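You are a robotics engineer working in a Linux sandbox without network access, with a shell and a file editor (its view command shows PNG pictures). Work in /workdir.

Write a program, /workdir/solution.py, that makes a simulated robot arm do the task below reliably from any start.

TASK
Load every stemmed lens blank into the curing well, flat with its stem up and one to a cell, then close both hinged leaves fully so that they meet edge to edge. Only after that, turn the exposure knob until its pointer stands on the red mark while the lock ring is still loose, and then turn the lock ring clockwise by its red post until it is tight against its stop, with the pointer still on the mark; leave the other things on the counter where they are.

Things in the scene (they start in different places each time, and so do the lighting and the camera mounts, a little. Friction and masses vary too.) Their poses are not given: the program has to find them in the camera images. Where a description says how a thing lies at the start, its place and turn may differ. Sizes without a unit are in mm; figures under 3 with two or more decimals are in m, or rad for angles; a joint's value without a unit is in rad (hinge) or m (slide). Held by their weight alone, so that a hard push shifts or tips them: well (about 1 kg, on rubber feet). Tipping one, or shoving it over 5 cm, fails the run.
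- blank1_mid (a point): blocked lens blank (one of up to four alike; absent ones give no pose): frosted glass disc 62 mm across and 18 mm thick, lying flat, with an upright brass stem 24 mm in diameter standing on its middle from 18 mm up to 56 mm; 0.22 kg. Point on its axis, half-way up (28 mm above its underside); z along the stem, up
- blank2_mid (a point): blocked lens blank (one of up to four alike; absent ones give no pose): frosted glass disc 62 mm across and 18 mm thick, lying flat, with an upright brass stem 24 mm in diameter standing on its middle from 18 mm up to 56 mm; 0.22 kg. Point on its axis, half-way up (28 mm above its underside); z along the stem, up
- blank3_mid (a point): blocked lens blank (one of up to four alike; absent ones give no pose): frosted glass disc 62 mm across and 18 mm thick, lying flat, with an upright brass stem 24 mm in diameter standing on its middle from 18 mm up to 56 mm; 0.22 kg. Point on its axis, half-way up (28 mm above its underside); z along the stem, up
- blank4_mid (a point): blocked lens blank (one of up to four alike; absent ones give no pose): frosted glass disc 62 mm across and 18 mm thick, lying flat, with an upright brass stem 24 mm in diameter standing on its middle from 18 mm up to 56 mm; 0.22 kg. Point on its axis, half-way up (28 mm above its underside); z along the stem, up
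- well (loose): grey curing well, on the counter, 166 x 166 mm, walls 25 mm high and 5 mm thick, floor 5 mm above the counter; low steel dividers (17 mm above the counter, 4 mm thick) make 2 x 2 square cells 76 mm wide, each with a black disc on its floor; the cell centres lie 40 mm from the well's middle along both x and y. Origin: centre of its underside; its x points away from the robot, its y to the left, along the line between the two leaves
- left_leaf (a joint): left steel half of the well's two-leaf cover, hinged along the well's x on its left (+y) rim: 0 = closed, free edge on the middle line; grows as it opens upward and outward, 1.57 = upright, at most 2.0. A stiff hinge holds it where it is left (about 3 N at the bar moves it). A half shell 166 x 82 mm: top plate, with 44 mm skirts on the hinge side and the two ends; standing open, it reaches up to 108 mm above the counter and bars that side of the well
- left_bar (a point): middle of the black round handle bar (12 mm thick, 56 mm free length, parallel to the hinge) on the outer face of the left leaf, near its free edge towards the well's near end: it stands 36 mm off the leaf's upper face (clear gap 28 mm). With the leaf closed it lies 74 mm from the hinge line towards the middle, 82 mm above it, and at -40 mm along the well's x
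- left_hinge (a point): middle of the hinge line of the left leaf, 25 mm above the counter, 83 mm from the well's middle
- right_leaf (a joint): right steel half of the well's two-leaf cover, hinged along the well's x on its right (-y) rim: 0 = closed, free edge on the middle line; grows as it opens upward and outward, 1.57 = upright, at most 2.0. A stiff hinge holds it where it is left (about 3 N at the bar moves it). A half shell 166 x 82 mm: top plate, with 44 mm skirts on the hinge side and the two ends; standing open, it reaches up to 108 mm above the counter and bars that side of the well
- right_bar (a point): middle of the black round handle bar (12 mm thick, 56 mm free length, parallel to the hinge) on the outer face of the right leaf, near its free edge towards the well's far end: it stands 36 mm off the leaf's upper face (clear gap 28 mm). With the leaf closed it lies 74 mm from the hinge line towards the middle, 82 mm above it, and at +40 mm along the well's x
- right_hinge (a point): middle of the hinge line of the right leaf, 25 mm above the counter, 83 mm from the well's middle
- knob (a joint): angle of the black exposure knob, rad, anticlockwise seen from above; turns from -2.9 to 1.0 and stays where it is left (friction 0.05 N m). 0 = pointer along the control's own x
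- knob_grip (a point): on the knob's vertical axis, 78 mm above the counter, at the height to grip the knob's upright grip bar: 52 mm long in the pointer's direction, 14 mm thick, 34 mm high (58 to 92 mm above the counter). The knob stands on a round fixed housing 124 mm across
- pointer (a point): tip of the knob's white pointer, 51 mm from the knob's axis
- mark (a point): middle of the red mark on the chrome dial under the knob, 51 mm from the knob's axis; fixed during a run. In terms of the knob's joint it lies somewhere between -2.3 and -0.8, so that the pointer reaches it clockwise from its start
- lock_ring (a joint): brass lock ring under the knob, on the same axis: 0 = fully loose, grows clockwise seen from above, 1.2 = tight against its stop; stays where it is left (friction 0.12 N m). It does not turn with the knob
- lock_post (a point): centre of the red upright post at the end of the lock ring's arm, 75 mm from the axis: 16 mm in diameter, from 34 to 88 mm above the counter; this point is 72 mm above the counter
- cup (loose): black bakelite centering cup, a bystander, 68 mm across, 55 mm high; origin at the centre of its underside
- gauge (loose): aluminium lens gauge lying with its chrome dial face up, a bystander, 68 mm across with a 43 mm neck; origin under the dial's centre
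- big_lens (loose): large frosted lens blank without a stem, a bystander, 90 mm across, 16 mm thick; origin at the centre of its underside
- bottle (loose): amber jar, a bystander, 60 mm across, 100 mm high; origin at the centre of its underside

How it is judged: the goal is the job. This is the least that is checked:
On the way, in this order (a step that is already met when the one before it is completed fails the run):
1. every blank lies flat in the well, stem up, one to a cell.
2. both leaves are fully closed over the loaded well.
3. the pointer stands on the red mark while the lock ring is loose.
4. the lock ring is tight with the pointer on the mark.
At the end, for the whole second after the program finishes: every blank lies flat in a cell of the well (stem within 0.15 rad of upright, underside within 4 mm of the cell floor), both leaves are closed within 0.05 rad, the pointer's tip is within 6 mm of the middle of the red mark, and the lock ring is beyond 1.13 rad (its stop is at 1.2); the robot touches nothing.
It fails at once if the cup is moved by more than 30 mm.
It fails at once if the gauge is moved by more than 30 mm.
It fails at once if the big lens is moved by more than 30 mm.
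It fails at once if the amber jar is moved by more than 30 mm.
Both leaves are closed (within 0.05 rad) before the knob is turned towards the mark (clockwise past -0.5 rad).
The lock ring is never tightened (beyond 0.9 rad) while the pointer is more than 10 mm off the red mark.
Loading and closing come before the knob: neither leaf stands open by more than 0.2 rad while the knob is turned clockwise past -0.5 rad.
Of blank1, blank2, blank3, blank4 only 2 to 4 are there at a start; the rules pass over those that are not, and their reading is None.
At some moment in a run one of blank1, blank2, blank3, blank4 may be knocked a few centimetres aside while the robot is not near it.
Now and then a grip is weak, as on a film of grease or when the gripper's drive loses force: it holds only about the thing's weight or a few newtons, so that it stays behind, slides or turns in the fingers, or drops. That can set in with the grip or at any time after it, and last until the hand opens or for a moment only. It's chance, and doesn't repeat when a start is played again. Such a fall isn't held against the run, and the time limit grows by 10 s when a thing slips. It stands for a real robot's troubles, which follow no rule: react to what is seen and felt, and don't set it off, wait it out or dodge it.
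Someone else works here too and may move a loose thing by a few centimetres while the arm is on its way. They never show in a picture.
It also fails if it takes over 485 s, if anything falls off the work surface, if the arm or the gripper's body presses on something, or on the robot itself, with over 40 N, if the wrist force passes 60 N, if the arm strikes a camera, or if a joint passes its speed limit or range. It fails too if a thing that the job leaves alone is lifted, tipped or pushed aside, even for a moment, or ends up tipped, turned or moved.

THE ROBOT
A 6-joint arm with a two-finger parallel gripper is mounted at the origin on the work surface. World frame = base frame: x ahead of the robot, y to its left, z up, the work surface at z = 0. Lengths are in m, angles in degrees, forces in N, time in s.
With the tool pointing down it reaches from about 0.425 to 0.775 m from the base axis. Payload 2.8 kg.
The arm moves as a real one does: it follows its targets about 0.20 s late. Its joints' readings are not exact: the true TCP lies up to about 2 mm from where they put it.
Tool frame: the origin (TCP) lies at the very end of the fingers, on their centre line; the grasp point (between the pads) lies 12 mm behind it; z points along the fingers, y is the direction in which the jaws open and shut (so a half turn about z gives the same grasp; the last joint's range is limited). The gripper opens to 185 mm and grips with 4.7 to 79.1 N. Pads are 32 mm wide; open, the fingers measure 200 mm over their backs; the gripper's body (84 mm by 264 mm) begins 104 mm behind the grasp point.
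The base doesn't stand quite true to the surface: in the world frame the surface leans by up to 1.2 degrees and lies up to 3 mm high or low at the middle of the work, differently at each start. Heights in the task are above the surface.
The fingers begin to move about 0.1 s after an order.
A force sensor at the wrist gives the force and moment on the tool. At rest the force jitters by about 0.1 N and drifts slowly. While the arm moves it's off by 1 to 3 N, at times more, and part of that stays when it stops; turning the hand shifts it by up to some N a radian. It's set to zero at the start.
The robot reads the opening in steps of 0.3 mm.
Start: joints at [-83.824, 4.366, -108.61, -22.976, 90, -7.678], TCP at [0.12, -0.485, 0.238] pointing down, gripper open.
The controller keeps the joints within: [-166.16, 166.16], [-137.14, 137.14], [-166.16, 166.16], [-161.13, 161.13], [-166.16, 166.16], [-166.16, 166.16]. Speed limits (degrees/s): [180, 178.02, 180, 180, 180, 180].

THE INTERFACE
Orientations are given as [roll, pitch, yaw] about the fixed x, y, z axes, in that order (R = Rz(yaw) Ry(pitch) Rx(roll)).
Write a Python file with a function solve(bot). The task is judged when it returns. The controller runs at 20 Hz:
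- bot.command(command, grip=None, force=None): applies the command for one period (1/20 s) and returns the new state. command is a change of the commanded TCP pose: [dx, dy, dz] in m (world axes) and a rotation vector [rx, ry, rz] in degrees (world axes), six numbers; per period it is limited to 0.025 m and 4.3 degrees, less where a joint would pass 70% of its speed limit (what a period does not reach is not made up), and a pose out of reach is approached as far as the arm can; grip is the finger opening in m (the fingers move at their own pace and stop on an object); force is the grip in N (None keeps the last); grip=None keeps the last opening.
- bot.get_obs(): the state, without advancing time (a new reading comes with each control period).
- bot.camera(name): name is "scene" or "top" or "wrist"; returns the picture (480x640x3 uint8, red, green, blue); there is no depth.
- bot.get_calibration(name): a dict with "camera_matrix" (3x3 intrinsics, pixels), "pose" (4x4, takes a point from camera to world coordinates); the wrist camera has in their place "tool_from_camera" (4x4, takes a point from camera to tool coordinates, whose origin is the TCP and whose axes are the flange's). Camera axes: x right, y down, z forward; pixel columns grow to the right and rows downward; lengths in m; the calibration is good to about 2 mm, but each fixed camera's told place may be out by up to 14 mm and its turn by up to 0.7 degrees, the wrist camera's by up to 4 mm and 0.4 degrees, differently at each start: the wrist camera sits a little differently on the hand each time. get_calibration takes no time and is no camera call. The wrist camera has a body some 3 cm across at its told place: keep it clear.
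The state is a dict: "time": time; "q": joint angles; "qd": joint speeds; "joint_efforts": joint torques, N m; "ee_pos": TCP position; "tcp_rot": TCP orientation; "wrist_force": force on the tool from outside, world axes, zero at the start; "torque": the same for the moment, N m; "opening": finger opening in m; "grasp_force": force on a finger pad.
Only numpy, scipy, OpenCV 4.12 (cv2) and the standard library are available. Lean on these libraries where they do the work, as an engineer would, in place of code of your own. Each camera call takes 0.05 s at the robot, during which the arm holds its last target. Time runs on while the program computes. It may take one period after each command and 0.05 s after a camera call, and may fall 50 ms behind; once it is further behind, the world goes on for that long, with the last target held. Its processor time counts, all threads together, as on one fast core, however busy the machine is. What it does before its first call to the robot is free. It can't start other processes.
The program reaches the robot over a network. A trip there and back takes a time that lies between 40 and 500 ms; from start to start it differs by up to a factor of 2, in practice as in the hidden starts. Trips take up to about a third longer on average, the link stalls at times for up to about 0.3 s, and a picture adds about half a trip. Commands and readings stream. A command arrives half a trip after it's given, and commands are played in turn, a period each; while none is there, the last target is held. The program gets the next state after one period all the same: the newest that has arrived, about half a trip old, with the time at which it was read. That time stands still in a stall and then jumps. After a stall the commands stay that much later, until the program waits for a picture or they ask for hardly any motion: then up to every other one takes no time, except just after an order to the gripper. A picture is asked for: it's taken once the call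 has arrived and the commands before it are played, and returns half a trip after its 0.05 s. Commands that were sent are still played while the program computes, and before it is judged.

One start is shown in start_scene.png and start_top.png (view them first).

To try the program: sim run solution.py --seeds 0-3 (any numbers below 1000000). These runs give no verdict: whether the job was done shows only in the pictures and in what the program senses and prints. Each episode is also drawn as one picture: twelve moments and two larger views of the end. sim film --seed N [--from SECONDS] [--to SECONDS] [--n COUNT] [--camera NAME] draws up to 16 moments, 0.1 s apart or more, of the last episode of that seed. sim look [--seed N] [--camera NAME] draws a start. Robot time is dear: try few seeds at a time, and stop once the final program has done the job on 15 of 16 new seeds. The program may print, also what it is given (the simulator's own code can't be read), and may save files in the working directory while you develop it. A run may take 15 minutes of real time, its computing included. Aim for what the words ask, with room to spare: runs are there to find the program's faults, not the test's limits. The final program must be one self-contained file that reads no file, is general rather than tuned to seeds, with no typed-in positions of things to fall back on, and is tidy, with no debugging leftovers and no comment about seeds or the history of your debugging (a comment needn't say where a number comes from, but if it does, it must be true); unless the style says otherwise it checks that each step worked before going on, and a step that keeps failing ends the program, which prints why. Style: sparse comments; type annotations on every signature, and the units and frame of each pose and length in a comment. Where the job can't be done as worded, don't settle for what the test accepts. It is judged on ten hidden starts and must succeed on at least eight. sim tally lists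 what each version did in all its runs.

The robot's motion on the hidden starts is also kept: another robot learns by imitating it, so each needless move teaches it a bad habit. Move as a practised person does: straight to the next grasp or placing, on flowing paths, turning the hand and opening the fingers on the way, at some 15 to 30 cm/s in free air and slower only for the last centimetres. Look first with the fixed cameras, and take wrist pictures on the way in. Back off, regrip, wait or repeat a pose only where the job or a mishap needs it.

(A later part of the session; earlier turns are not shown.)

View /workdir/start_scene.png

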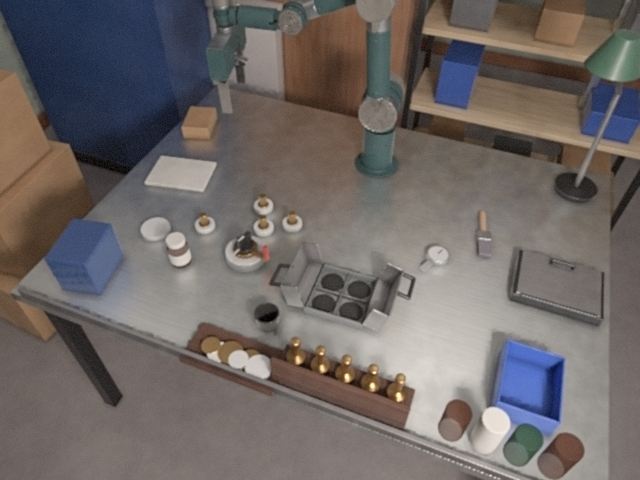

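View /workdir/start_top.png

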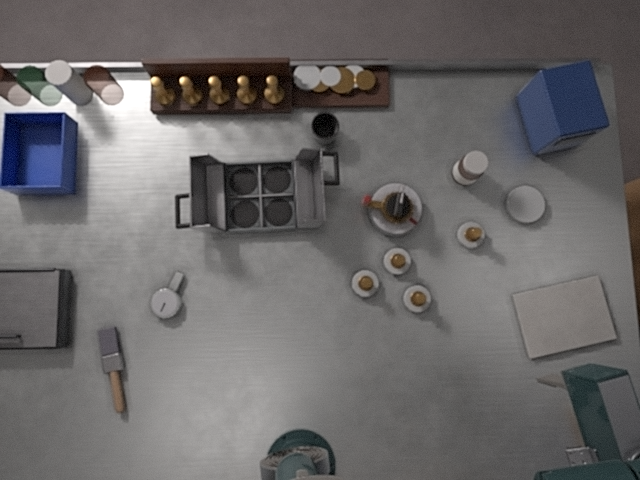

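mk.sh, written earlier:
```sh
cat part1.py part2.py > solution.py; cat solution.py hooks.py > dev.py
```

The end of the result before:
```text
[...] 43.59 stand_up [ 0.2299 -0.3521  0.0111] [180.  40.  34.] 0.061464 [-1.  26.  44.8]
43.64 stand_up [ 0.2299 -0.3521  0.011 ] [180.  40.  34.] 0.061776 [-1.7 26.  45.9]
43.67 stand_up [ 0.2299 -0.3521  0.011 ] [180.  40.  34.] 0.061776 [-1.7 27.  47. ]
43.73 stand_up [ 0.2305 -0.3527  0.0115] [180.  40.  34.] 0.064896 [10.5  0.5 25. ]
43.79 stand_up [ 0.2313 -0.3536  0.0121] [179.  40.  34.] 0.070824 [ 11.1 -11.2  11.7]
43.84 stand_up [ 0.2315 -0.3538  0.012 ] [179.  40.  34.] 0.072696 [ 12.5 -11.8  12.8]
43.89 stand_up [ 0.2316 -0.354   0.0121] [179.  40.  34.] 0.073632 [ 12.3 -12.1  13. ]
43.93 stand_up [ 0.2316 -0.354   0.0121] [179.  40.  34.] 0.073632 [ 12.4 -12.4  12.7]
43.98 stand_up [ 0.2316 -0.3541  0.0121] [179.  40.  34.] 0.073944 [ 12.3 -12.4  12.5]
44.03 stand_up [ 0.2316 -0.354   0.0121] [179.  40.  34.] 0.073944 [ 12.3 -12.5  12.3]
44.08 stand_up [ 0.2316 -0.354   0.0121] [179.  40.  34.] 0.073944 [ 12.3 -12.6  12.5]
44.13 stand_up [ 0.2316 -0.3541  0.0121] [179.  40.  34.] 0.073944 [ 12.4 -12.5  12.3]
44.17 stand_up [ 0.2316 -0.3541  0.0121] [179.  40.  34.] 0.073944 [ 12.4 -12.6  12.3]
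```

```bash
cd /workdir; python3 - <<'E'
from ed import F
f=F('part2.py')
f.rep("+ raised + 0.003","+ raised + 0.008")
f.rep("2 * STEM_FORCE, 0.35","STEM_FORCE, 0.35")
f.rep("- PAD * UP, self.well.yaw)","- PAD * UP, yaw)")
f.rep("        depth = STEM_GRASP_H +","        yaw = self.well.yaw\n        if tilt > 0.1:\n            yaw += wrap(2 * (np.arctan2(blank[1, 2], blank[0, 2]) - yaw)) / 2\n        depth = STEM_GRASP_H +")
f.save()
f=F('part1.py');f.rep("np.arange(-0.3, 0.31, 0.05)), key","np.arange(-0.45, 0.46, 0.05)), key");f.save()
E
sh mk.sh; cat solution.py
```

```text
"""Load the lens blanks into the curing well, close its leaves, set the knob and lock it.

Lengths are in m, angles in rad, forces in N, and poses in the world (base) frame, unless a
comment says otherwise. Things are found with the top camera and then measured on the way in
with the wrist camera, by fitting their edges to the picture.
"""
from collections.abc import Callable, Iterable, Sequence
from itertools import product
from operator import attrgetter, itemgetter
from typing import Any, NamedTuple

import cv2
import numpy as np
from scipy.ndimage import gaussian_filter1d
from scipy.optimize import least_squares
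from scipy.spatial.transform import Rotation

Array = np.ndarray
Numbers = Sequence[float] | Array
State = dict[str, Any]

# Blank frame (m): origin at the centre of the underside, z along the stem.
DISC_R, DISC_H = 0.031, 0.018
FLANGE_R, FLANGE_H = 0.018, 0.021
STEM_R, STEM_H = 0.012, 0.056
TOPPLED = 0.9  # rad of tilt beyond which a blank no longer falls back on its underside

# Well frame (m): origin at the centre of the underside, x away from the robot, y to the left.
WELL_HALF, WALL_H, FLOOR_H, DIVIDER_H, CELL_DISC_R = 0.083, 0.025, 0.005, 0.017, 0.034
CELLS = np.array([[-0.04, -0.04], [0.04, -0.04], [-0.04, 0.04], [0.04, 0.04]])
LEFT, RIGHT = 1, -1

# Leaf frame (m): origin mid-hinge; when closed, y runs towards the well's middle and z up.
LEAF_W, LEAF_H, PLATE = 0.082, 0.046, 0.003
BAR_X, BAR_Y, BAR_Z, BAR_R = 0.040, 0.074, 0.082, 0.006

# Control frame (m): origin on the counter, on the knob's axis, z up.
DIAL_R, DIAL_H = 0.060, 0.033
HUB_R, HUB_H = 0.028, 0.057
MARK_R, POINTER_H, STRIPE_H = 0.051, 0.061, 0.093
POST_ARM, POST_R, POST_H = 0.075, 0.008, 0.088
RING_TRAVEL = 1.2  # rad

REACH = (0.425, 0.775)  # m from the base axis
PAD = 0.012  # m from the TCP back to the grasp point
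LEAN = 0.008  # rad, typical lean of the counter in a picture

GREY, BRASS, RED = range(3)
UP = np.array([0.0, 0.0, 1.0])


class Failure(Exception):
    """A step that cannot be completed."""


# ---------------------------------------------------------------- geometry

def frame(origin: Numbers, turn: Array | None = None) -> Array:
    """4x4 transform from an origin (m) and a 3x3 rotation, both in the parent frame."""
    matrix = np.eye(4)
    matrix[:3, 3] = origin
    if turn is not None:
        matrix[:3, :3] = turn
    return matrix


def rot(x: float = 0.0, y: float = 0.0, z: float = 0.0) -> Array:
    return cv2.Rodrigues(np.array([x, y, z], float))[0]


def apply(matrix: Array, points: Numbers) -> Array:
    return np.asarray(points) @ matrix[:3, :3].T + matrix[:3, 3]


def heading(angle: float) -> Array:
    return np.array([np.cos(angle), np.sin(angle), 0.0])


def wrap(angle: float) -> float:
    return (angle + np.pi) % (2 * np.pi) - np.pi


def gap(a: Numbers, b: Numbers) -> float:
    """Horizontal distance (m) between two world points."""
    return float(np.hypot(a[0] - b[0], a[1] - b[1]))


# ---------------------------------------------------------------- edge models
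# An edge model has one row per sample: point (m), unit tangent, image channel, polarity.
# Polarity +1 means that the channel is higher left of the tangent, seen from above; 0 either.

def rows(points: Array, tangents: Array, channel: int, polarity: int) -> Array:
    edges = np.empty((len(points), 8))
    edges[:, :3], edges[:, 3:6], edges[:, 6:] = points, tangents, (channel, polarity)
    return edges


def circle(centre: Numbers, radius: float, channel: int, polarity: int, count: int = 32) -> Array:
    angles = np.arange(count) * 2 * np.pi / count
    spokes = np.column_stack([np.cos(angles), np.sin(angles), np.zeros(count)])
    return rows(centre + radius * spokes, spokes[:, [1, 0, 2]] * (-1, 1, 0), channel, polarity)


def line(start: Numbers, end: Numbers, channel: int, polarity: int, count: int = 10) -> Array:
    span = np.subtract(end, start)
    points = start + (np.arange(count)[:, None] + 0.5) / count * span
    return rows(points, span / np.linalg.norm(span), channel, polarity)


def strip(start: Numbers, end: Numbers, side: Numbers, channel: int, polarity: int,
          count: int = 10) -> Array:
    """Both edges of a strip; side (m) leads from its middle to its left edge."""
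    return np.vstack([line(np.subtract(start, side), np.subtract(end, side), channel, polarity, count),
                      line(np.add(end, side), np.add(start, side), channel, polarity, count)])


def rod(start: Array, end: Array, radius: float, eye: Array, channel: int, polarity: int,
        count: int = 8) -> Array:
    """Outline of a cylinder seen from eye; all in one frame (m)."""
    side = np.cross(eye - start, end - start)
    return strip(start, end, side * radius / np.linalg.norm(side), channel, polarity, count)


def placed(matrix: Array, edges: Array) -> Array:
    return np.hstack([apply(matrix, edges[:, :3]), edges[:, 3:6] @ matrix[:3, :3].T, edges[:, 6:]])


def cylinder_points(matrix: Array, radius: float, low: float, high: float) -> Array:
    """World points (m) on both rims of a cylinder on the z axis of a frame."""
    rims = [circle((0, 0, z), radius, GREY, 0, 16)[:, :3] for z in (low, high)]
    return apply(matrix, np.vstack(rims))


# ---------------------------------------------------------------- pictures

class Fit(NamedTuple):
    values: Array
    support: float  # share of the visible edge samples that lie on an edge in the picture


class View:
    """A picture with its camera; pose takes camera points to the world (m)."""

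    MIN_SLOPE = 2.5  # channel units per px

    def __init__(self, picture: Array, matrix: Array, pose: Array) -> None:
        self.matrix, self.pose, self.eye = matrix, pose, pose[:3, 3]
        colour = cv2.GaussianBlur(picture.astype(np.float32), (0, 0), 0.9)
        usual = np.median(colour[40:400:8, ::8].reshape(-1, 3), axis=0)
        red, green, blue = cv2.split(colour * (usual.mean() / usual))
        total = red + green + blue + 40
        self.channels = [80 * total / cv2.blur(total, (31, 31)),
                         600 * np.minimum(green - blue, 3 * (red - green) + 10) / total,
                         250 * (red - green - np.abs(green - blue)) / total]
        slopes = [cv2.merge([cv2.Sobel(channel, -1, *order, scale=1 / 8) for order in ((1, 0), (0, 1))])
                  for channel in self.channels]
        self.directions = np.array([s / (cv2.magnitude(*cv2.split(s)) + self.MIN_SLOPE)[..., None] for s in slopes])
        self.clear = np.zeros(picture.shape[:2], np.uint8)
        self.clear[3:-3, 3:-3] = 1

    def project(self, points: Array) -> Array:
        """Pixels of world points (m)."""
        rays = (points - self.eye) @ (self.matrix @ self.pose[:3, :3].T).T
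        return rays[..., :2] / rays[..., 2:]

    def at_height(self, pixel: Numbers, height: float) -> Array:
        """World point (m) seen at a pixel, given its z."""
        ray = self.pose[:3, :3] @ np.linalg.solve(self.matrix, [*pixel, 1.0])
        return self.eye + ray * (height - self.eye[2]) / ray[2]

    def outline(self, points: Array) -> Array:
        return cv2.convexHull(np.round(self.project(points)).astype(np.int32))

    def hide(self, points: Array) -> None:
        """Ignore what lies behind the convex body with these world corners (m)."""
        hull = self.outline(points)
        cv2.fillConvexPoly(self.clear, hull, 0)
        cv2.polylines(self.clear, [hull], True, 0, 5)

    def behind(self, body: Array, points: Array) -> Array:
        """Which world points (m) fall within the outline of a convex body."""
        mask = np.zeros_like(self.clear)
        cv2.fillConvexPoly(mask, self.outline(body), 1)
        return mask[self.indices(self.project(points))] > 0

    def indices(self, pixels: Array) -> tuple[Array, Array]:
        height, width = self.clear.shape
        return (np.clip(pixels[..., 1] + 0.5, 0, height - 1).astype(int),
                np.clip(pixels[..., 0] + 0.5, 0, width - 1).astype(int))

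    def sees(self, points: Array) -> Array:
        return self.clear[self.indices(self.project(points))] > 0

    def value(self, channel: int, points: Array) -> Array:
        return self.channels[channel][self.indices(self.project(points))]

    def normals(self, edges: Array) -> Array:
        along = self.project(edges[:, :3] + 1e-3 * edges[:, 3:6]) - self.project(edges[:, :3])
        return along[:, ::-1] * (1, -1) / np.linalg.norm(along, axis=1, keepdims=True)

    def match(self, edges: Array, shifts: Array = np.zeros((1, 3))) -> Array:
        """How well a world edge model fits at each world shift (m), from -1 to 1."""
        to_rays = self.pose[:3, :3] @ self.matrix.T
        rays, moves = np.float32((edges[:, :3] - self.eye) @ to_rays), np.float32(shifts @ to_rays)
        column, row, depth = (moves[:, [axis]] + rays[:, axis] for axis in range(3))
        column, row = column / depth, row / depth
        clear = cv2.remap(self.clear, column, row, cv2.INTER_NEAREST)
        slope = cv2.remap(self.directions.reshape(-1, self.clear.shape[1], 2), column,
                          row + np.float32(edges[:, 6] * len(self.clear)), cv2.INTER_NEAREST)
        normals, polarity = np.float32(self.normals(edges)), np.float32(edges[:, 7])
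        across = (slope[..., 0] * normals[:, 0] + slope[..., 1] * normals[:, 1]) * clear
        return (across * np.where(polarity == 0, across, polarity * np.abs(across))).mean(axis=1)

    def snap(self, edges: Array, reach: float) -> tuple[Array, Array, Array]:
        """For each sample: the pixel of the best edge within reach (px), the normal, and whether one was found."""
        pixels, normals = self.project(edges[:, :3]), self.normals(edges)
        steps = np.arange(-reach - 1, reach + 1.01, 0.25)
        probes = (pixels[:, None] + steps[:, None] * normals[:, None]).astype(np.float32)
        profiles = np.array([cv2.remap(channel, probes, None, cv2.INTER_LINEAR, borderMode=cv2.BORDER_REPLICATE)
                             for channel in self.channels])[edges[:, 6].astype(int), np.arange(len(edges))]
        slope, steps = (profiles[:, 8:] - profiles[:, :-8]) / 2, steps[4:-4]
        slope = np.where(edges[:, 7:] == 0, np.abs(slope), slope * edges[:, 7:])
        peak = (slope[:, 1:-1] >= slope[:, :-2]) & (slope[:, 1:-1] > slope[:, 2:]) & (slope[:, 1:-1] > self.MIN_SLOPE)
        merit = peak * np.abs(slope[:, 1:-1]) ** 0.5 * np.exp(-(steps[1:-1] / reach) ** 2)
        found = pixels + steps[1:-1][merit.argmax(axis=1), None] * normals
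        return found, normals, peak.any(axis=1) & (self.clear[self.indices(found)] > 0)

    def fit(self, model: Callable[[Array], Array], guess: Numbers, sigma: Numbers,
            reaches: Sequence[float] = (6, 3, 2)) -> Fit:
        """Fit a model's parameters, taking guess and sigma as their prior."""
        guess, sigma = np.asarray(guess, float), np.asarray(sigma, float)
        offset = np.zeros(len(guess))
        for reach in reaches:
            edges = model(guess + offset * sigma)
            found, normals, valid = self.snap(edges, reach)
            pixels = self.project(edges[:, :3])
            error = ((pixels - found) * normals).sum(axis=1)[valid]
            nudged = [self.project(model(guess + (offset + nudge) * sigma)[:, :3]) - pixels
                      for nudge in 0.01 * np.eye(len(guess))]
            rates = (np.array(nudged) * normals).sum(axis=2).T[valid] / 0.01
            step = robust_step(rates, error, offset, reach / 3)
            offset = offset + step
        on_edge = np.abs(error + rates @ step) < 1.0
        return Fit(guess + offset * sigma, on_edge.sum() / max(self.sees(edges[:, :3]).sum(), 20))

    def brass_spots(self) -> list[Array]:
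        """World points (m), taken to lie at stem height, in the middle of stem-sized patches of brass."""
        size = STEM_R * self.matrix[0, 0] / self.eye[2]
        shrink = max(1, int(size / 4))
        brass = np.maximum(self.channels[BRASS] * self.clear, 0)[::shrink, ::shrink]
        brass = cv2.GaussianBlur(brass, (0, 0), size / shrink) - cv2.GaussianBlur(brass, (0, 0), 3 * size / shrink)
        peaks = np.argwhere((brass == cv2.dilate(brass, np.ones((9, 9)))) & (brass > 8))
        return [self.at_height(peak[::-1] * shrink, 0.035) for peak in peaks]


def robust_step(rates: Array, error: Array, offset: Array, scale: float) -> Array:
    """Minimise a Cauchy loss of error + rates @ step (px) plus the square of offset + step."""
    system, misfit = np.vstack([rates, np.eye(len(offset))]), np.concatenate([error, offset])

    def residuals(step: Array) -> Array:
        return system @ step + misfit

    def jacobian(step: Array) -> Array:
        return system.copy()

    def loss(squares: Array) -> Array:
        soft = np.arange(len(squares)) < len(error)
        return np.array([np.where(soft, np.log1p(squares), squares), 1 / (1 + soft * squares), 0 * squares])

    return least_squares(residuals, 0 * offset, jacobian, loss=loss, f_scale=scale, max_nfev=12).x


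def grid(half_x: float, half_y: float, step: float) -> Array:
    """Horizontal world shifts (m) about zero."""
    x, y = np.meshgrid(np.arange(-half_x, half_x + 1e-9, step), np.arange(-half_y, half_y + 1e-9, step))
    return np.column_stack([x.ravel(), y.ravel(), np.zeros(x.size)])


def best(candidates: Iterable[float], score: Callable[[float], Any]) -> float:
    return float(max(candidates, key=score))


def calibrate_wrist(picture: Array, matrix: Array, told: Array, opening: float) -> Array:
    """Correct the told tool_from_camera transform by the outline of the open pads (opening in m)."""
    view = View(cv2.morphologyEx(picture, cv2.MORPH_OPEN, np.ones((7, 7), np.uint8)), matrix, told)
    # Tool frame (m): tip edge and rear edge of each pad's face.
    pads = np.vstack([line(start, end, GREY, -side, 20) for side in (LEFT, RIGHT) for start, end in (
        ((0.013, side * opening / 2, 0), (-0.014, side * opening / 2, 0)),
        ((-0.0155, side * opening / 2, -0.002), (-0.0155, side * opening / 2, -0.045)))])

    def error(values: Array) -> Array:
        return frame(values[:3], rot(z=values[3]))

    def model(values: Array) -> Array:
        return placed(error(values), pads)

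    shifts = np.vstack([grid(0.007, 0.007, 0.0005) + z * UP for z in np.arange(-0.006, 0.0061, 0.002)])
    fit = view.fit(model, [*shifts[view.match(pads, shifts).argmax()], 0], [0.003, 0.003, 0.003, 0.004], (3, 2))
    if fit.support < 0.5:
        raise Failure("the wrist camera does not show the finger pads")
    return np.linalg.inv(error(fit.values)) @ told


# ---------------------------------------------------------------- things

class Counter:
    """The counter's plane in the world frame, refined by the heights of the things on it."""

    MIDDLE = np.array([0.55, 0.0])  # world x, y (m) about which the plane is written

    def __init__(self) -> None:
        self.plane = np.zeros(3)  # height (m) at MIDDLE, slopes along x and y
        self.covariance = np.diag([0.003, 0.012, 0.012]) ** 2
< truncated lines 314-942 >
...alg.inv(self.well.leaf_pose(side)), points).T
            within = (np.abs(x) < WELL_HALF + 0.002) & (0 < y) & (y < LEAF_W) & (0 < z) & (z < LEAF_H + 0.002)
            hollow = (np.abs(x) < WELL_HALF - 0.005) & (z < LEAF_H - 0.005)
            if np.any(within & ~hollow):
                return False
        posts = [(self.control, DIAL_R), *((self.well.cell(index), FLANGE_R) for index in self.filled)]
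        return all(gap(point, centre) > radius for point in points for centre, radius in posts)

    def stand_up(self, blank: Array) -> None:
        """Take a toppled blank by its disc to the clearing or, if it lies there, turn it onto its underside."""
        print("a blank lies on its side")
        middle, towards = apply(blank, DISC_H / 2 * UP), np.arctan2(blank[1, 2], blank[0, 2])
        sense = 1 if abs(wrap(towards - self.arm.target[3])) < np.pi / 2 else -1
        yaw = wrap(towards if sense > 0 else towards + np.pi)
        across = np.arctan2(self.clearing[1], self.clearing[0]) + np.array([-0.5, 0.5]) * np.pi
        final_yaw = across[np.abs(across - yaw).argmin()]
        pitch = STAND_UP_PITCH * sense if gap(middle, self.clearing) < 0.05 and abs(final_yaw - yaw) < 0.6 else 0.0

        def on_disc(point: Array, yaw: float, pitch: float) -> Array:
            return hand_pose(point + hand_turn(hand_pose(point, yaw, pitch)).apply(0.006 * UP), yaw, pitch)

        grasp = on_disc(middle, yaw, pitch)
        raised = max(0.0, self.well.values[2] + WALL_H + 0.005 - grasp[2]) if self.well.covers(middle) else 0.0
        grasp[2] += raised
        height = self.counter.height(self.clearing) + disc_height(tilt_of(blank) - 2 * abs(pitch)) + raised + 0.008
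        goal = on_disc(np.array([*self.clearing[:2], height]), final_yaw, -pitch)
        if not self.fingers_fit(grasp, DISC_OPENING):
            raise Failure("a toppled blank lies where the fingers cannot reach round it")
        self.arm.grip(DISC_OPENING, STEM_FORCE)
        if self.descend(grasp, self.arm.target[2], 0.04):
            self.arm.hold(0.1)
            self.arm.grip(2 * DISC_R - 0.01, STEM_FORCE, 0.35)
            level = self.counter.height(goal) + (0.08 if pitch else CARRY_H)
            self.arm.move([Stop(at_z(grasp, level)), Stop(at_z(goal, level)), Stop(at_z(goal, goal[2] + 0.02)),
                           Stop(goal, NEAR_SPEED)])
            self.arm.hold(0.2)
            self.arm.grip(DISC_OPENING, STEM_FORCE, 0.4)
        self.loose.append(self.arm.target[:3])
        self.arm.move([Stop(at_z(self.arm.target, self.counter.height(self.arm.target) + HOVER_H))])

    def next_cell(self) -> int:
        """The farthest of the cells still needed, so that no blank is carried over a loaded one."""
        free = sorted(set(range(len(CELLS))) - self.filled)
        return free[self.count - len(self.filled) - 1]

    def load_blank(self, place: Array) -> None:
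        """Take the blank near a world place (m) to the next free cell, or note where it was lost."""
        blank = self.approach_blank(place)
        if blank is None:
            return self.survey()
        if (cell := self.well.cell_of(blank)) is not None:
            return self.filled.add(cell)
        tilt = tilt_of(blank)
        if tilt > TOPPLED:
            return self.stand_up(blank)
        if tilt < 0.03 and not self.well.covers(blank[:3, 3]):
            self.counter.add(blank[:3, 3], 0.003)
        yaw = self.well.yaw
        if tilt > 0.1:
            yaw += wrap(2 * (np.arctan2(blank[1, 2], blank[0, 2]) - yaw)) / 2
        depth = STEM_GRASP_H + 0.02 * np.sin(tilt)
        grasp = hand_pose(apply(blank, (depth + PAD) * UP) - PAD * UP, yaw)
        if not self.descend(grasp, blank[2, 3] + 0.12, 0.015):
            return self.loose.append(blank[:3, 3])
        self.arm.hold(0.05)
        self.arm.grip(0.0, STEM_FORCE, 0.3)
        lost_at: list[Array] = []

        def dropped(state: State) -> bool:
            if stem_lost(state):
                lost_at.append(np.array(state["ee_pos"]))
            return bool(lost_at)

        cell = self.next_cell()
        lookout = self.above(self.well.cell(cell), CARRY_H, self.well.yaw)
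        if not self.travel(lookout, CARRY_H, dropped) and not lost_at:
            raise Failure("the blank ran into something on its way")
        if not lost_at:
            view = self.arm.look(0.4)
            self.arm.align()
        if lost_at or dropped(self.arm.state):
            print("a blank slipped out of the fingers")
            return self.loose.append(lost_at[0])
        self.set_down(view, cell, depth)

    def set_down(self, view: View, cell: int, depth: float) -> None:
        """Put the held blank, gripped with its underside depth (m) beyond the TCP, into a cell."""
        tool = self.arm.tool()
        held = held_blank(view, tool, depth)
        view.hide(cylinder_points(held, DISC_R, 0, DISC_H))
        self.measure_well(view)
        yaw = self.arm.target[3]
        reach = rot(z=self.well.yaw - yaw) @ (tool[:3, 3] - held[:3, 3])
        goal = hand_pose(self.well.cell(cell) + reach + (0.001 + DISC_R * np.sin(tilt_of(held))) * UP, self.well.yaw)
        if not self.descend(goal, goal[2] + 0.095, 0.02, stem_lost):
            print("a blank was not set down as planned")
            return self.loose.append(self.well.cell(cell))
        self.arm.hold(0.15)
        self.arm.grip(STEM_OPENING, STEM_FORCE, 0.2)
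        self.filled.add(cell)

    def look_at_leaf(self, side: int) -> View:
        swung = 0.15 < self.well.angle(side) < 1.45
        height = CARRY_H if swung else HOVER_H
        lookout = self.above(apply(self.well.pose, (-0.03 - 0.03 * side, side * 0.11, 0)), height, self.well.yaw)
        view = self.hover(lookout, height, 0.5)
        self.measure_well(view, (side, -side) if self.well.angle(-side) < 1.0 else (side,))
        return view

    def check_cells(self, view: View) -> None:
        """Put every blank that does not lie flat in its cell back on the list."""
        spots = view.brass_spots()
        for cell in sorted(self.filled):
            floor = self.well.cell(cell)
            blanks = [self.blank_at(view, spot) for spot in spots if gap(spot, floor) < 0.025]
            if not any(blank is not None and self.well.cell_of(blank) == cell for blank in blanks):
                print("a blank does not lie flat in its cell")
                self.filled.remove(cell)
                self.loose.append(floor)

    def load(self) -> None:
        """Load every blank; ends with the hand over the right leaf and the well freshly measured."""
        for _ in range(self.count + 3 * TRIES):
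            nearest = int(np.argmin([gap(place, self.arm.target) for place in self.loose]))
            self.load_blank(self.loose.pop(nearest))
            if not self.loose:
                self.check_cells(self.look_at_leaf(RIGHT))
            if not self.loose:
                return
        raise Failure("the blanks could not all be loaded")

    def push_pose(self, side: int, angle: float, start: float, lead: float) -> Array:
        """Hand pose astride a leaf's bar at a leaf angle, lead (m) ahead of it towards the well's middle."""
        # The pad slides up the bar while the bar rises and down it while it sinks, so friction helps the swing.
        depth = np.interp(angle, (-0.05, 0.15, 0.85, max(start, 1.4)), (0.021, 0.015, 0.008, 0.024))
        point = self.well.with_angle(side, angle).bar(side) - side * lead * self.well.pose[:3, 1] - depth * UP
        return hand_pose(point, self.well.yaw)

    def swing_leaf(self, side: int) -> bool:
        """Push a leaf shut by its bar; returns whether the hand went the whole way."""
        start, lead = self.well.angle(side), PUSH_OPENING / 2 - BAR_R
        self.arm.grip(BAR_OPENING, LIGHT_FORCE)
        done = self.descend(self.push_pose(side, start, start, 0.0), self.arm.target[2] - 0.005, 0.02)
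        if done:
            self.arm.grip(PUSH_OPENING, LIGHT_FORCE)
            done = self.arm.move([Stop(self.push_pose(side, angle, start, lead), 0.14 if angle > 0.1 else 0.05)
                                  for angle in np.linspace(start, -0.05, int(start / 0.05) + 3)[1:]])
            self.arm.hold(0.2)
        self.arm.grip(KNOB_OPENING if done else BAR_OPENING, LIGHT_FORCE, 0.1)
        self.well = self.well.with_angle(side, 0.0 if done else 0.8)
        return done

    def leaves_meet(self) -> bool:
        view = self.arm.look()
        for side in (LEFT, RIGHT):
            self.well = self.well.with_seen_leaf(view, side, np.arange(-0.1, 0.8, 0.01))
        self.well, support = self.well.fitted(view, self.filled, 0.003, 0.001)
        return support > 0.4 and self.well.angle(LEFT) + self.well.angle(RIGHT) < SHUT

    def close_leaves(self) -> None:
        """Close the right leaf, over which the hand stands, and then the left."""
        side = RIGHT
        for _ in range(2 + TRIES):
            if self.swing_leaf(side) and self.well.angle(-side) < 0.06:
                if self.leaves_meet():
                    return
                print("the leaves do not meet yet")
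            side = LEFT if self.well.angle(LEFT) > self.well.angle(RIGHT) else RIGHT
            self.look_at_leaf(side)
        raise Failure("the leaves could not be closed")

    def look_at_control(self) -> None:
        yaw = self.knob_yaw()
        view = self.hover(self.above(self.control[:3] - 0.025 * heading(yaw), HOVER_H, yaw), settle=0.5)
        axis = find_axis(view, np.array(self.control[:3]), grid(0.04, 0.04, 0.002), self.counter)
        guess = Control(*axis, seen_pointer(view, axis), self.control.mark, self.control.post)
        self.control = fit_control(view, guess, (0.005, 0.005, self.counter.doubt(axis), 0.1, 0.05, 0.05))

    def knob_turn(self) -> float:
        """The turn that brings the pointer to the mark, which is clockwise unless it has just passed it."""
        return 1.0 - (1.0 + self.control.pointer - self.control.mark) % (2 * np.pi)

    def knob_yaw(self) -> float:
        """The hand's yaw along the grip bar, facing the pointer's way if the wrist can then make the turn."""
        low, high = yaw_range(self.control[:3])
        for yaw in wrap(self.control.pointer) + np.array([0, np.pi, -np.pi]):
            if low < min(yaw, yaw + self.knob_turn()) and max(yaw, yaw + self.knob_turn()) < high:
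                return yaw
        raise Failure("the wrist cannot turn the knob as far as the mark")

    def reread_control(self, view: View, post_range: tuple[float, float] | None = None) -> None:
        """Update the pointer and the mark and, given the headings between which it stands, the post."""
        known = self.control
        axis = find_axis(view, np.array(known[:3]), grid(0.004, 0.004, 0.001), self.counter)
        post = seen_post(view, axis, *post_range) if post_range else known.post
        seen = fit_control(view, Control(*axis, seen_pointer(view, axis), known.mark, post),
                           (0.003, 0.003, 0.002, 0.1, 0.03, 0.05))
        self.control = known._replace(pointer=seen.pointer, mark=seen.mark, post=seen.post if post_range else post)

    def pointer_error(self) -> float:
        return abs(wrap(self.control.pointer - self.control.mark))

    def set_knob(self) -> None:
        for _ in range(TRIES):
            self.look_at_control()
            grasp = hand_pose(apply(self.control.pose(0), KNOB_GRASP_H * UP), self.knob_yaw())
            if not self.descend(grasp, grasp[2] + 0.045, 0.02):
                continue
            self.arm.hold(0.1)
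            for _ in range(2):
                self.arm.grip(0.0, LIGHT_FORCE, 0.25)
                turned = self.arm.move([Stop(self.arm.target + (0, 0, 0, self.knob_turn(), 0))])
                self.arm.hold(0.2)
                self.arm.grip(KNOB_OPENING, LIGHT_FORCE)
                self.reread_control(self.arm.look())
                if self.pointer_error() < ON_MARK:
                    return
                print("the pointer is not on the mark yet")
                if not turned or self.pointer_error() > 0.15:
                    break
        raise Failure("the pointer could not be set on the mark")

    def post_grasp(self, angle: float) -> Array:
        """Hand pose on the post at a world heading, with the camera over the knob."""
        point = apply(self.control.pose(angle), (POST_ARM, 0, KNOB_GRASP_H))
        return hand_pose(point, float(np.clip(angle - np.pi, *yaw_range(point))))

    def sweep_ring(self, start: float, end: float) -> None:
        """Lead the post clockwise between two world headings, or until its stop pushes the fingers apart."""
        gripped = False

        def at_stop(state: State) -> bool:
            nonlocal gripped
            closed = state["opening"] < 2 * POST_R + 0.003
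            gripped = gripped or closed
            return gripped and not closed

        self.arm.grip(0.0, LIGHT_FORCE, 0.25)
        angles = np.linspace(start, end, int((start - end) / 0.04) + 2)[1:]
        self.arm.move([Stop(self.post_grasp(angle), 0.25 if angle > end + 0.35 else 0.06) for angle in angles], at_stop)

    def tighten_ring(self) -> None:
        loose = self.control.post % (2 * np.pi)
        for _ in range(TRIES):
            angle = loose + wrap(self.control.post - loose)
            grasp, level = self.post_grasp(angle), self.control.z + POST_H + 0.025
            if not self.arm.move([Stop(at_z(self.arm.target, level), blend=0.02), Stop(at_z(grasp, level), blend=0.02),
                                  Stop(at_z(grasp, grasp[2] + 0.02)), Stop(grasp, NEAR_SPEED)]):
                raise Failure("the hand ran into something at the post")
            self.arm.hold(0.1)
            self.sweep_ring(angle, min(loose - RING_TRAVEL - 0.05, angle - 0.08))
            self.reread_control(self.arm.look(), (loose - RING_TRAVEL - 0.2, loose + 0.2))
            pressing = self.arm.force()
            self.arm.grip(max(KNOB_OPENING, self.arm.state["opening"] + 0.014), LIGHT_FORCE, 0.15)
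            self.travel(self.above(self.arm.target, HOVER_H, self.arm.target[3]))
            self.arm.hold(0.3)
            resistance = (pressing - self.arm.force()) @ heading(self.control.post + np.pi / 2)
            if resistance > LIGHT_FORCE and wrap(loose - self.control.post) > RING_TRAVEL / 2:
                return
            print("the lock ring is not tight yet")
        raise Failure("the lock ring could not be tightened")

    def run(self) -> None:
        self.load()
        self.close_leaves()
        self.set_knob()
        self.tighten_ring()
        if self.pointer_error() > 2 * ON_MARK:
            raise Failure("the pointer left the mark while the ring was tightened")
        print(f"done: {self.count} blanks loaded, leaves closed, pointer on the mark, ring tight")


def solve(bot: Any) -> None:
    try:
        Job(bot).run()
    except Failure as failure:
        print(f"stopped: {failure}")
```

```bash
cd /workdir && cat mk.sh && wc -l part1.py part2.py && sed -n 1,330p part1.py
```

```bash
cd /workdir && sed -n 331,800p part1.py
```

```bash
cd /workdir && sed -n 1,380p part2.py
```

```bash
cd /workdir && sed -n 381,900p part2.py; cat hooks.py ed.py
```

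```text
cat part1.py part2.py > solution.py; cat solution.py hooks.py > dev.py
  655 part1.py
  563 part2.py
 1218 total
"""Load the lens blanks into the curing well, close its leaves, set the knob and lock it.

Lengths are in m, angles in rad, forces in N, and poses in the world (base) frame, unless a
comment says otherwise. Things are found with the top camera and then measured on the way in
with the wrist camera, by fitting their edges to the picture.
"""
from collections.abc import Callable, Iterable, Sequence
from itertools import product
from operator import attrgetter, itemgetter
from typing import Any, NamedTuple

import cv2
import numpy as np
from scipy.ndimage import gaussian_filter1d
from scipy.optimize import least_squares
from scipy.spatial.transform import Rotation

Array = np.ndarray
Numbers = Sequence[float] | Array
State = dict[str, Any]

# Blank frame (m): origin at the centre of the underside, z along the stem.
DISC_R, DISC_H = 0.031, 0.018
FLANGE_R, FLANGE_H = 0.018, 0.021
STEM_R, STEM_H = 0.012, 0.056
TOPPLED = 0.9  # rad of tilt beyond which a blank no longer falls back on its underside

# Well frame (m): origin at the centre of the underside, x away from the robot, y to the left.
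WELL_HALF, WALL_H, FLOOR_H, DIVIDER_H, CELL_DISC_R = 0.083, 0.025, 0.005, 0.017, 0.034
CELLS = np.array([[-0.04, -0.04], [0.04, -0.04], [-0.04, 0.04], [0.04, 0.04]])
LEFT, RIGHT = 1, -1

# Leaf frame (m): origin mid-hinge; when closed, y runs towards the well's middle and z up.
LEAF_W, LEAF_H, PLATE = 0.082, 0.046, 0.003
BAR_X, BAR_Y, BAR_Z, BAR_R = 0.040, 0.074, 0.082, 0.006

# Control frame (m): origin on the counter, on the knob's axis, z up.
DIAL_R, DIAL_H = 0.060, 0.033
HUB_R, HUB_H = 0.028, 0.057
MARK_R, POINTER_H, STRIPE_H = 0.051, 0.061, 0.093
POST_ARM, POST_R, POST_H = 0.075, 0.008, 0.088
RING_TRAVEL = 1.2  # rad

REACH = (0.425, 0.775)  # m from the base axis
PAD = 0.012  # m from the TCP back to the grasp point
LEAN = 0.008  # rad, typical lean of the counter in a picture

GREY, BRASS, RED = range(3)
UP = np.array([0.0, 0.0, 1.0])


class Failure(Exception):
    """A step that cannot be completed."""


# ---------------------------------------------------------------- geometry

def frame(origin: Numbers, turn: Array | None = None) -> Array:
    """4x4 transform from an origin (m) and a 3x3 rotation, both in the parent frame."""
    matrix = np.eye(4)
    matrix[:3, 3] = origin
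    if turn is not None:
        matrix[:3, :3] = turn
    return matrix


def rot(x: float = 0.0, y: float = 0.0, z: float = 0.0) -> Array:
    return cv2.Rodrigues(np.array([x, y, z], float))[0]


def apply(matrix: Array, points: Numbers) -> Array:
    return np.asarray(points) @ matrix[:3, :3].T + matrix[:3, 3]


def heading(angle: float) -> Array:
    return np.array([np.cos(angle), np.sin(angle), 0.0])


def wrap(angle: float) -> float:
    return (angle + np.pi) % (2 * np.pi) - np.pi


def gap(a: Numbers, b: Numbers) -> float:
    """Horizontal distance (m) between two world points."""
    return float(np.hypot(a[0] - b[0], a[1] - b[1]))


# ---------------------------------------------------------------- edge models
# An edge model has one row per sample: point (m), unit tangent, image channel, polarity.
# Polarity +1 means that the channel is higher left of the tangent, seen from above; 0 either.

def rows(points: Array, tangents: Array, channel: int, polarity: int) -> Array:
    edges = np.empty((len(points), 8))
    edges[:, :3], edges[:, 3:6], edges[:, 6:] = points, tangents, (channel, polarity)
    return edges


def circle(centre: Numbers, radius: float, channel: int, polarity: int, count: int = 32) -> Array:
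    angles = np.arange(count) * 2 * np.pi / count
    spokes = np.column_stack([np.cos(angles), np.sin(angles), np.zeros(count)])
    return rows(centre + radius * spokes, spokes[:, [1, 0, 2]] * (-1, 1, 0), channel, polarity)


def line(start: Numbers, end: Numbers, channel: int, polarity: int, count: int = 10) -> Array:
    span = np.subtract(end, start)
    points = start + (np.arange(count)[:, None] + 0.5) / count * span
    return rows(points, span / np.linalg.norm(span), channel, polarity)


def strip(start: Numbers, end: Numbers, side: Numbers, channel: int, polarity: int,
          count: int = 10) -> Array:
    """Both edges of a strip; side (m) leads from its middle to its left edge."""
    return np.vstack([line(np.subtract(start, side), np.subtract(end, side), channel, polarity, count),
                      line(np.add(end, side), np.add(start, side), channel, polarity, count)])


def rod(start: Array, end: Array, radius: float, eye: Array, channel: int, polarity: int,
        count: int = 8) -> Array:
    """Outline of a cylinder seen from eye; all in one frame (m)."""
    side = np.cross(eye - start, end - start)
    return strip(start, end, side * radius / np.linalg.norm(side), channel, polarity, count)


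def placed(matrix: Array, edges: Array) -> Array:
    return np.hstack([apply(matrix, edges[:, :3]), edges[:, 3:6] @ matrix[:3, :3].T, edges[:, 6:]])


def cylinder_points(matrix: Array, radius: float, low: float, high: float) -> Array:
    """World points (m) on both rims of a cylinder on the z axis of a frame."""
    rims = [circle((0, 0, z), radius, GREY, 0, 16)[:, :3] for z in (low, high)]
    return apply(matrix, np.vstack(rims))


# ---------------------------------------------------------------- pictures

class Fit(NamedTuple):
    values: Array
    support: float  # share of the visible edge samples that lie on an edge in the picture


class View:
    """A picture with its camera; pose takes camera points to the world (m)."""

    MIN_SLOPE = 2.5  # channel units per px

    def __init__(self, picture: Array, matrix: Array, pose: Array) -> None:
        self.matrix, self.pose, self.eye = matrix, pose, pose[:3, 3]
        colour = cv2.GaussianBlur(picture.astype(np.float32), (0, 0), 0.9)
        usual = np.median(colour[40:400:8, ::8].reshape(-1, 3), axis=0)
        red, green, blue = cv2.split(colour * (usual.mean() / usual))
        total = red + green + blue + 40
        self.channels = [80 * total / cv2.blur(total, (31, 31)),
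                         600 * np.minimum(green - blue, 3 * (red - green) + 10) / total,
                         250 * (red - green - np.abs(green - blue)) / total]
        slopes = [cv2.merge([cv2.Sobel(channel, -1, *order, scale=1 / 8) for order in ((1, 0), (0, 1))])
                  for channel in self.channels]
        self.directions = np.array([s / (cv2.magnitude(*cv2.split(s)) + self.MIN_SLOPE)[..., None] for s in slopes])
        self.clear = np.zeros(picture.shape[:2], np.uint8)
        self.clear[3:-3, 3:-3] = 1

    def project(self, points: Array) -> Array:
        """Pixels of world points (m)."""
        rays = (points - self.eye) @ (self.matrix @ self.pose[:3, :3].T).T
        return rays[..., :2] / rays[..., 2:]

    def at_height(self, pixel: Numbers, height: float) -> Array:
        """World point (m) seen at a pixel, given its z."""
        ray = self.pose[:3, :3] @ np.linalg.solve(self.matrix, [*pixel, 1.0])
        return self.eye + ray * (height - self.eye[2]) / ray[2]

    def outline(self, points: Array) -> Array:
        return cv2.convexHull(np.round(self.project(points)).astype(np.int32))

    def hide(self, points: Array) -> None:
        """Ignore what lies behind the convex body with these world corners (m)."""
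        hull = self.outline(points)
        cv2.fillConvexPoly(self.clear, hull, 0)
        cv2.polylines(self.clear, [hull], True, 0, 5)

    def behind(self, body: Array, points: Array) -> Array:
        """Which world points (m) fall within the outline of a convex body."""
        mask = np.zeros_like(self.clear)
        cv2.fillConvexPoly(mask, self.outline(body), 1)
        return mask[self.indices(self.project(points))] > 0

    def indices(self, pixels: Array) -> tuple[Array, Array]:
        height, width = self.clear.shape
        return (np.clip(pixels[..., 1] + 0.5, 0, height - 1).astype(int),
                np.clip(pixels[..., 0] + 0.5, 0, width - 1).astype(int))

    def sees(self, points: Array) -> Array:
        return self.clear[self.indices(self.project(points))] > 0

    def value(self, channel: int, points: Array) -> Array:
        return self.channels[channel][self.indices(self.project(points))]

    def normals(self, edges: Array) -> Array:
        along = self.project(edges[:, :3] + 1e-3 * edges[:, 3:6]) - self.project(edges[:, :3])
        return along[:, ::-1] * (1, -1) / np.linalg.norm(along, axis=1, keepdims=True)

    def match(self, edges: Array, shifts: Array = np.zeros((1, 3))) -> Array:
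        """How well a world edge model fits at each world shift (m), from -1 to 1."""
        to_rays = self.pose[:3, :3] @ self.matrix.T
        rays, moves = np.float32((edges[:, :3] - self.eye) @ to_rays), np.float32(shifts @ to_rays)
        column, row, depth = (moves[:, [axis]] + rays[:, axis] for axis in range(3))
        column, row = column / depth, row / depth
        clear = cv2.remap(self.clear, column, row, cv2.INTER_NEAREST)
        slope = cv2.remap(self.directions.reshape(-1, self.clear.shape[1], 2), column,
                          row + np.float32(edges[:, 6] * len(self.clear)), cv2.INTER_NEAREST)
        normals, polarity = np.float32(self.normals(edges)), np.float32(edges[:, 7])
        across = (slope[..., 0] * normals[:, 0] + slope[..., 1] * normals[:, 1]) * clear
        return (across * np.where(polarity == 0, across, polarity * np.abs(across))).mean(axis=1)

    def snap(self, edges: Array, reach: float) -> tuple[Array, Array, Array]:
        """For each sample: the pixel of the best edge within reach (px), the normal, and whether one was found."""
        pixels, normals = self.project(edges[:, :3]), self.normals(edges)
        steps = np.arange(-reach - 1, reach + 1.01, 0.25)
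        probes = (pixels[:, None] + steps[:, None] * normals[:, None]).astype(np.float32)
        profiles = np.array([cv2.remap(channel, probes, None, cv2.INTER_LINEAR, borderMode=cv2.BORDER_REPLICATE)
                             for channel in self.channels])[edges[:, 6].astype(int), np.arange(len(edges))]
        slope, steps = (profiles[:, 8:] - profiles[:, :-8]) / 2, steps[4:-4]
        slope = np.where(edges[:, 7:] == 0, np.abs(slope), slope * edges[:, 7:])
        peak = (slope[:, 1:-1] >= slope[:, :-2]) & (slope[:, 1:-1] > slope[:, 2:]) & (slope[:, 1:-1] > self.MIN_SLOPE)
        merit = peak * np.abs(slope[:, 1:-1]) ** 0.5 * np.exp(-(steps[1:-1] / reach) ** 2)
        found = pixels + steps[1:-1][merit.argmax(axis=1), None] * normals
        return found, normals, peak.any(axis=1) & (self.clear[self.indices(found)] > 0)

    def fit(self, model: Callable[[Array], Array], guess: Numbers, sigma: Numbers,
            reaches: Sequence[float] = (6, 3, 2)) -> Fit:
        """Fit a model's parameters, taking guess and sigma as their prior."""
        guess, sigma = np.asarray(guess, float), np.asarray(sigma, float)
        offset = np.zeros(len(guess))
        for reach in reaches:
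            edges = model(guess + offset * sigma)
            found, normals, valid = self.snap(edges, reach)
            pixels = self.project(edges[:, :3])
            error = ((pixels - found) * normals).sum(axis=1)[valid]
            nudged = [self.project(model(guess + (offset + nudge) * sigma)[:, :3]) - pixels
                      for nudge in 0.01 * np.eye(len(guess))]
            rates = (np.array(nudged) * normals).sum(axis=2).T[valid] / 0.01
            step = robust_step(rates, error, offset, reach / 3)
            offset = offset + step
        on_edge = np.abs(error + rates @ step) < 1.0
        return Fit(guess + offset * sigma, on_edge.sum() / max(self.sees(edges[:, :3]).sum(), 20))

    def brass_spots(self) -> list[Array]:
        """World points (m), taken to lie at stem height, in the middle of stem-sized patches of brass."""
        size = STEM_R * self.matrix[0, 0] / self.eye[2]
        shrink = max(1, int(size / 4))
        brass = np.maximum(self.channels[BRASS] * self.clear, 0)[::shrink, ::shrink]
        brass = cv2.GaussianBlur(brass, (0, 0), size / shrink) - cv2.GaussianBlur(brass, (0, 0), 3 * size / shrink)
        peaks = np.argwhere((brass == cv2.dilate(brass, np.ones((9, 9)))) & (brass > 8))
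        return [self.at_height(peak[::-1] * shrink, 0.035) for peak in peaks]


def robust_step(rates: Array, error: Array, offset: Array, scale: float) -> Array:
    """Minimise a Cauchy loss of error + rates @ step (px) plus the square of offset + step."""
    system, misfit = np.vstack([rates, np.eye(len(offset))]), np.concatenate([error, offset])

    def residuals(step: Array) -> Array:
        return system @ step + misfit

    def jacobian(step: Array) -> Array:
        return system.copy()

    def loss(squares: Array) -> Array:
        soft = np.arange(len(squares)) < len(error)
        return np.array([np.where(soft, np.log1p(squares), squares), 1 / (1 + soft * squares), 0 * squares])

    return least_squares(residuals, 0 * offset, jacobian, loss=loss, f_scale=scale, max_nfev=12).x


def grid(half_x: float, half_y: float, step: float) -> Array:
    """Horizontal world shifts (m) about zero."""
    x, y = np.meshgrid(np.arange(-half_x, half_x + 1e-9, step), np.arange(-half_y, half_y + 1e-9, step))
    return np.column_stack([x.ravel(), y.ravel(), np.zeros(x.size)])


def best(candidates: Iterable[float], score: Callable[[float], Any]) -> float:
    return float(max(candidates, key=score))


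def calibrate_wrist(picture: Array, matrix: Array, told: Array, opening: float) -> Array:
    """Correct the told tool_from_camera transform by the outline of the open pads (opening in m)."""
    view = View(cv2.morphologyEx(picture, cv2.MORPH_OPEN, np.ones((7, 7), np.uint8)), matrix, told)
    # Tool frame (m): tip edge and rear edge of each pad's face.
    pads = np.vstack([line(start, end, GREY, -side, 20) for side in (LEFT, RIGHT) for start, end in (
        ((0.013, side * opening / 2, 0), (-0.014, side * opening / 2, 0)),
        ((-0.0155, side * opening / 2, -0.002), (-0.0155, side * opening / 2, -0.045)))])

    def error(values: Array) -> Array:
        return frame(values[:3], rot(z=values[3]))

    def model(values: Array) -> Array:
        return placed(error(values), pads)

    shifts = np.vstack([grid(0.007, 0.007, 0.0005) + z * UP for z in np.arange(-0.006, 0.0061, 0.002)])
    fit = view.fit(model, [*shifts[view.match(pads, shifts).argmax()], 0], [0.003, 0.003, 0.003, 0.004], (3, 2))
    if fit.support < 0.5:
        raise Failure("the wrist camera does not show the finger pads")
    return np.linalg.inv(error(fit.values)) @ told


# ---------------------------------------------------------------- things

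class Counter:
    """The counter's plane in the world frame, refined by the heights of the things on it."""

    MIDDLE = np.array([0.55, 0.0])  # world x, y (m) about which the plane is written

    def __init__(self) -> None:
        self.plane = np.zeros(3)  # height (m) at MIDDLE, slopes along x and y
        self.covariance = np.diag([0.003, 0.012, 0.012]) ** 2

    def basis(self, point: Numbers) -> Array:
        return np.array([1.0, *(point[:2] - self.MIDDLE)])

    def height(self, point: Numbers) -> float:
        return float(self.basis(point) @ self.plane)

    def doubt(self, point: Numbers) -> float:
        return float(np.sqrt(self.basis(point) @ self.covariance @ self.basis(point) + 0.001 ** 2))

    def lean(self) -> tuple[float, float]:
        """The counter's lean about world x and y."""
        return self.plane[2], -self.plane[1]

    def add(self, point: Numbers, sigma: float) -> None:
        """Take in a world point (m) on the counter whose height is good to sigma (m)."""
        basis = self.basis(point)
```

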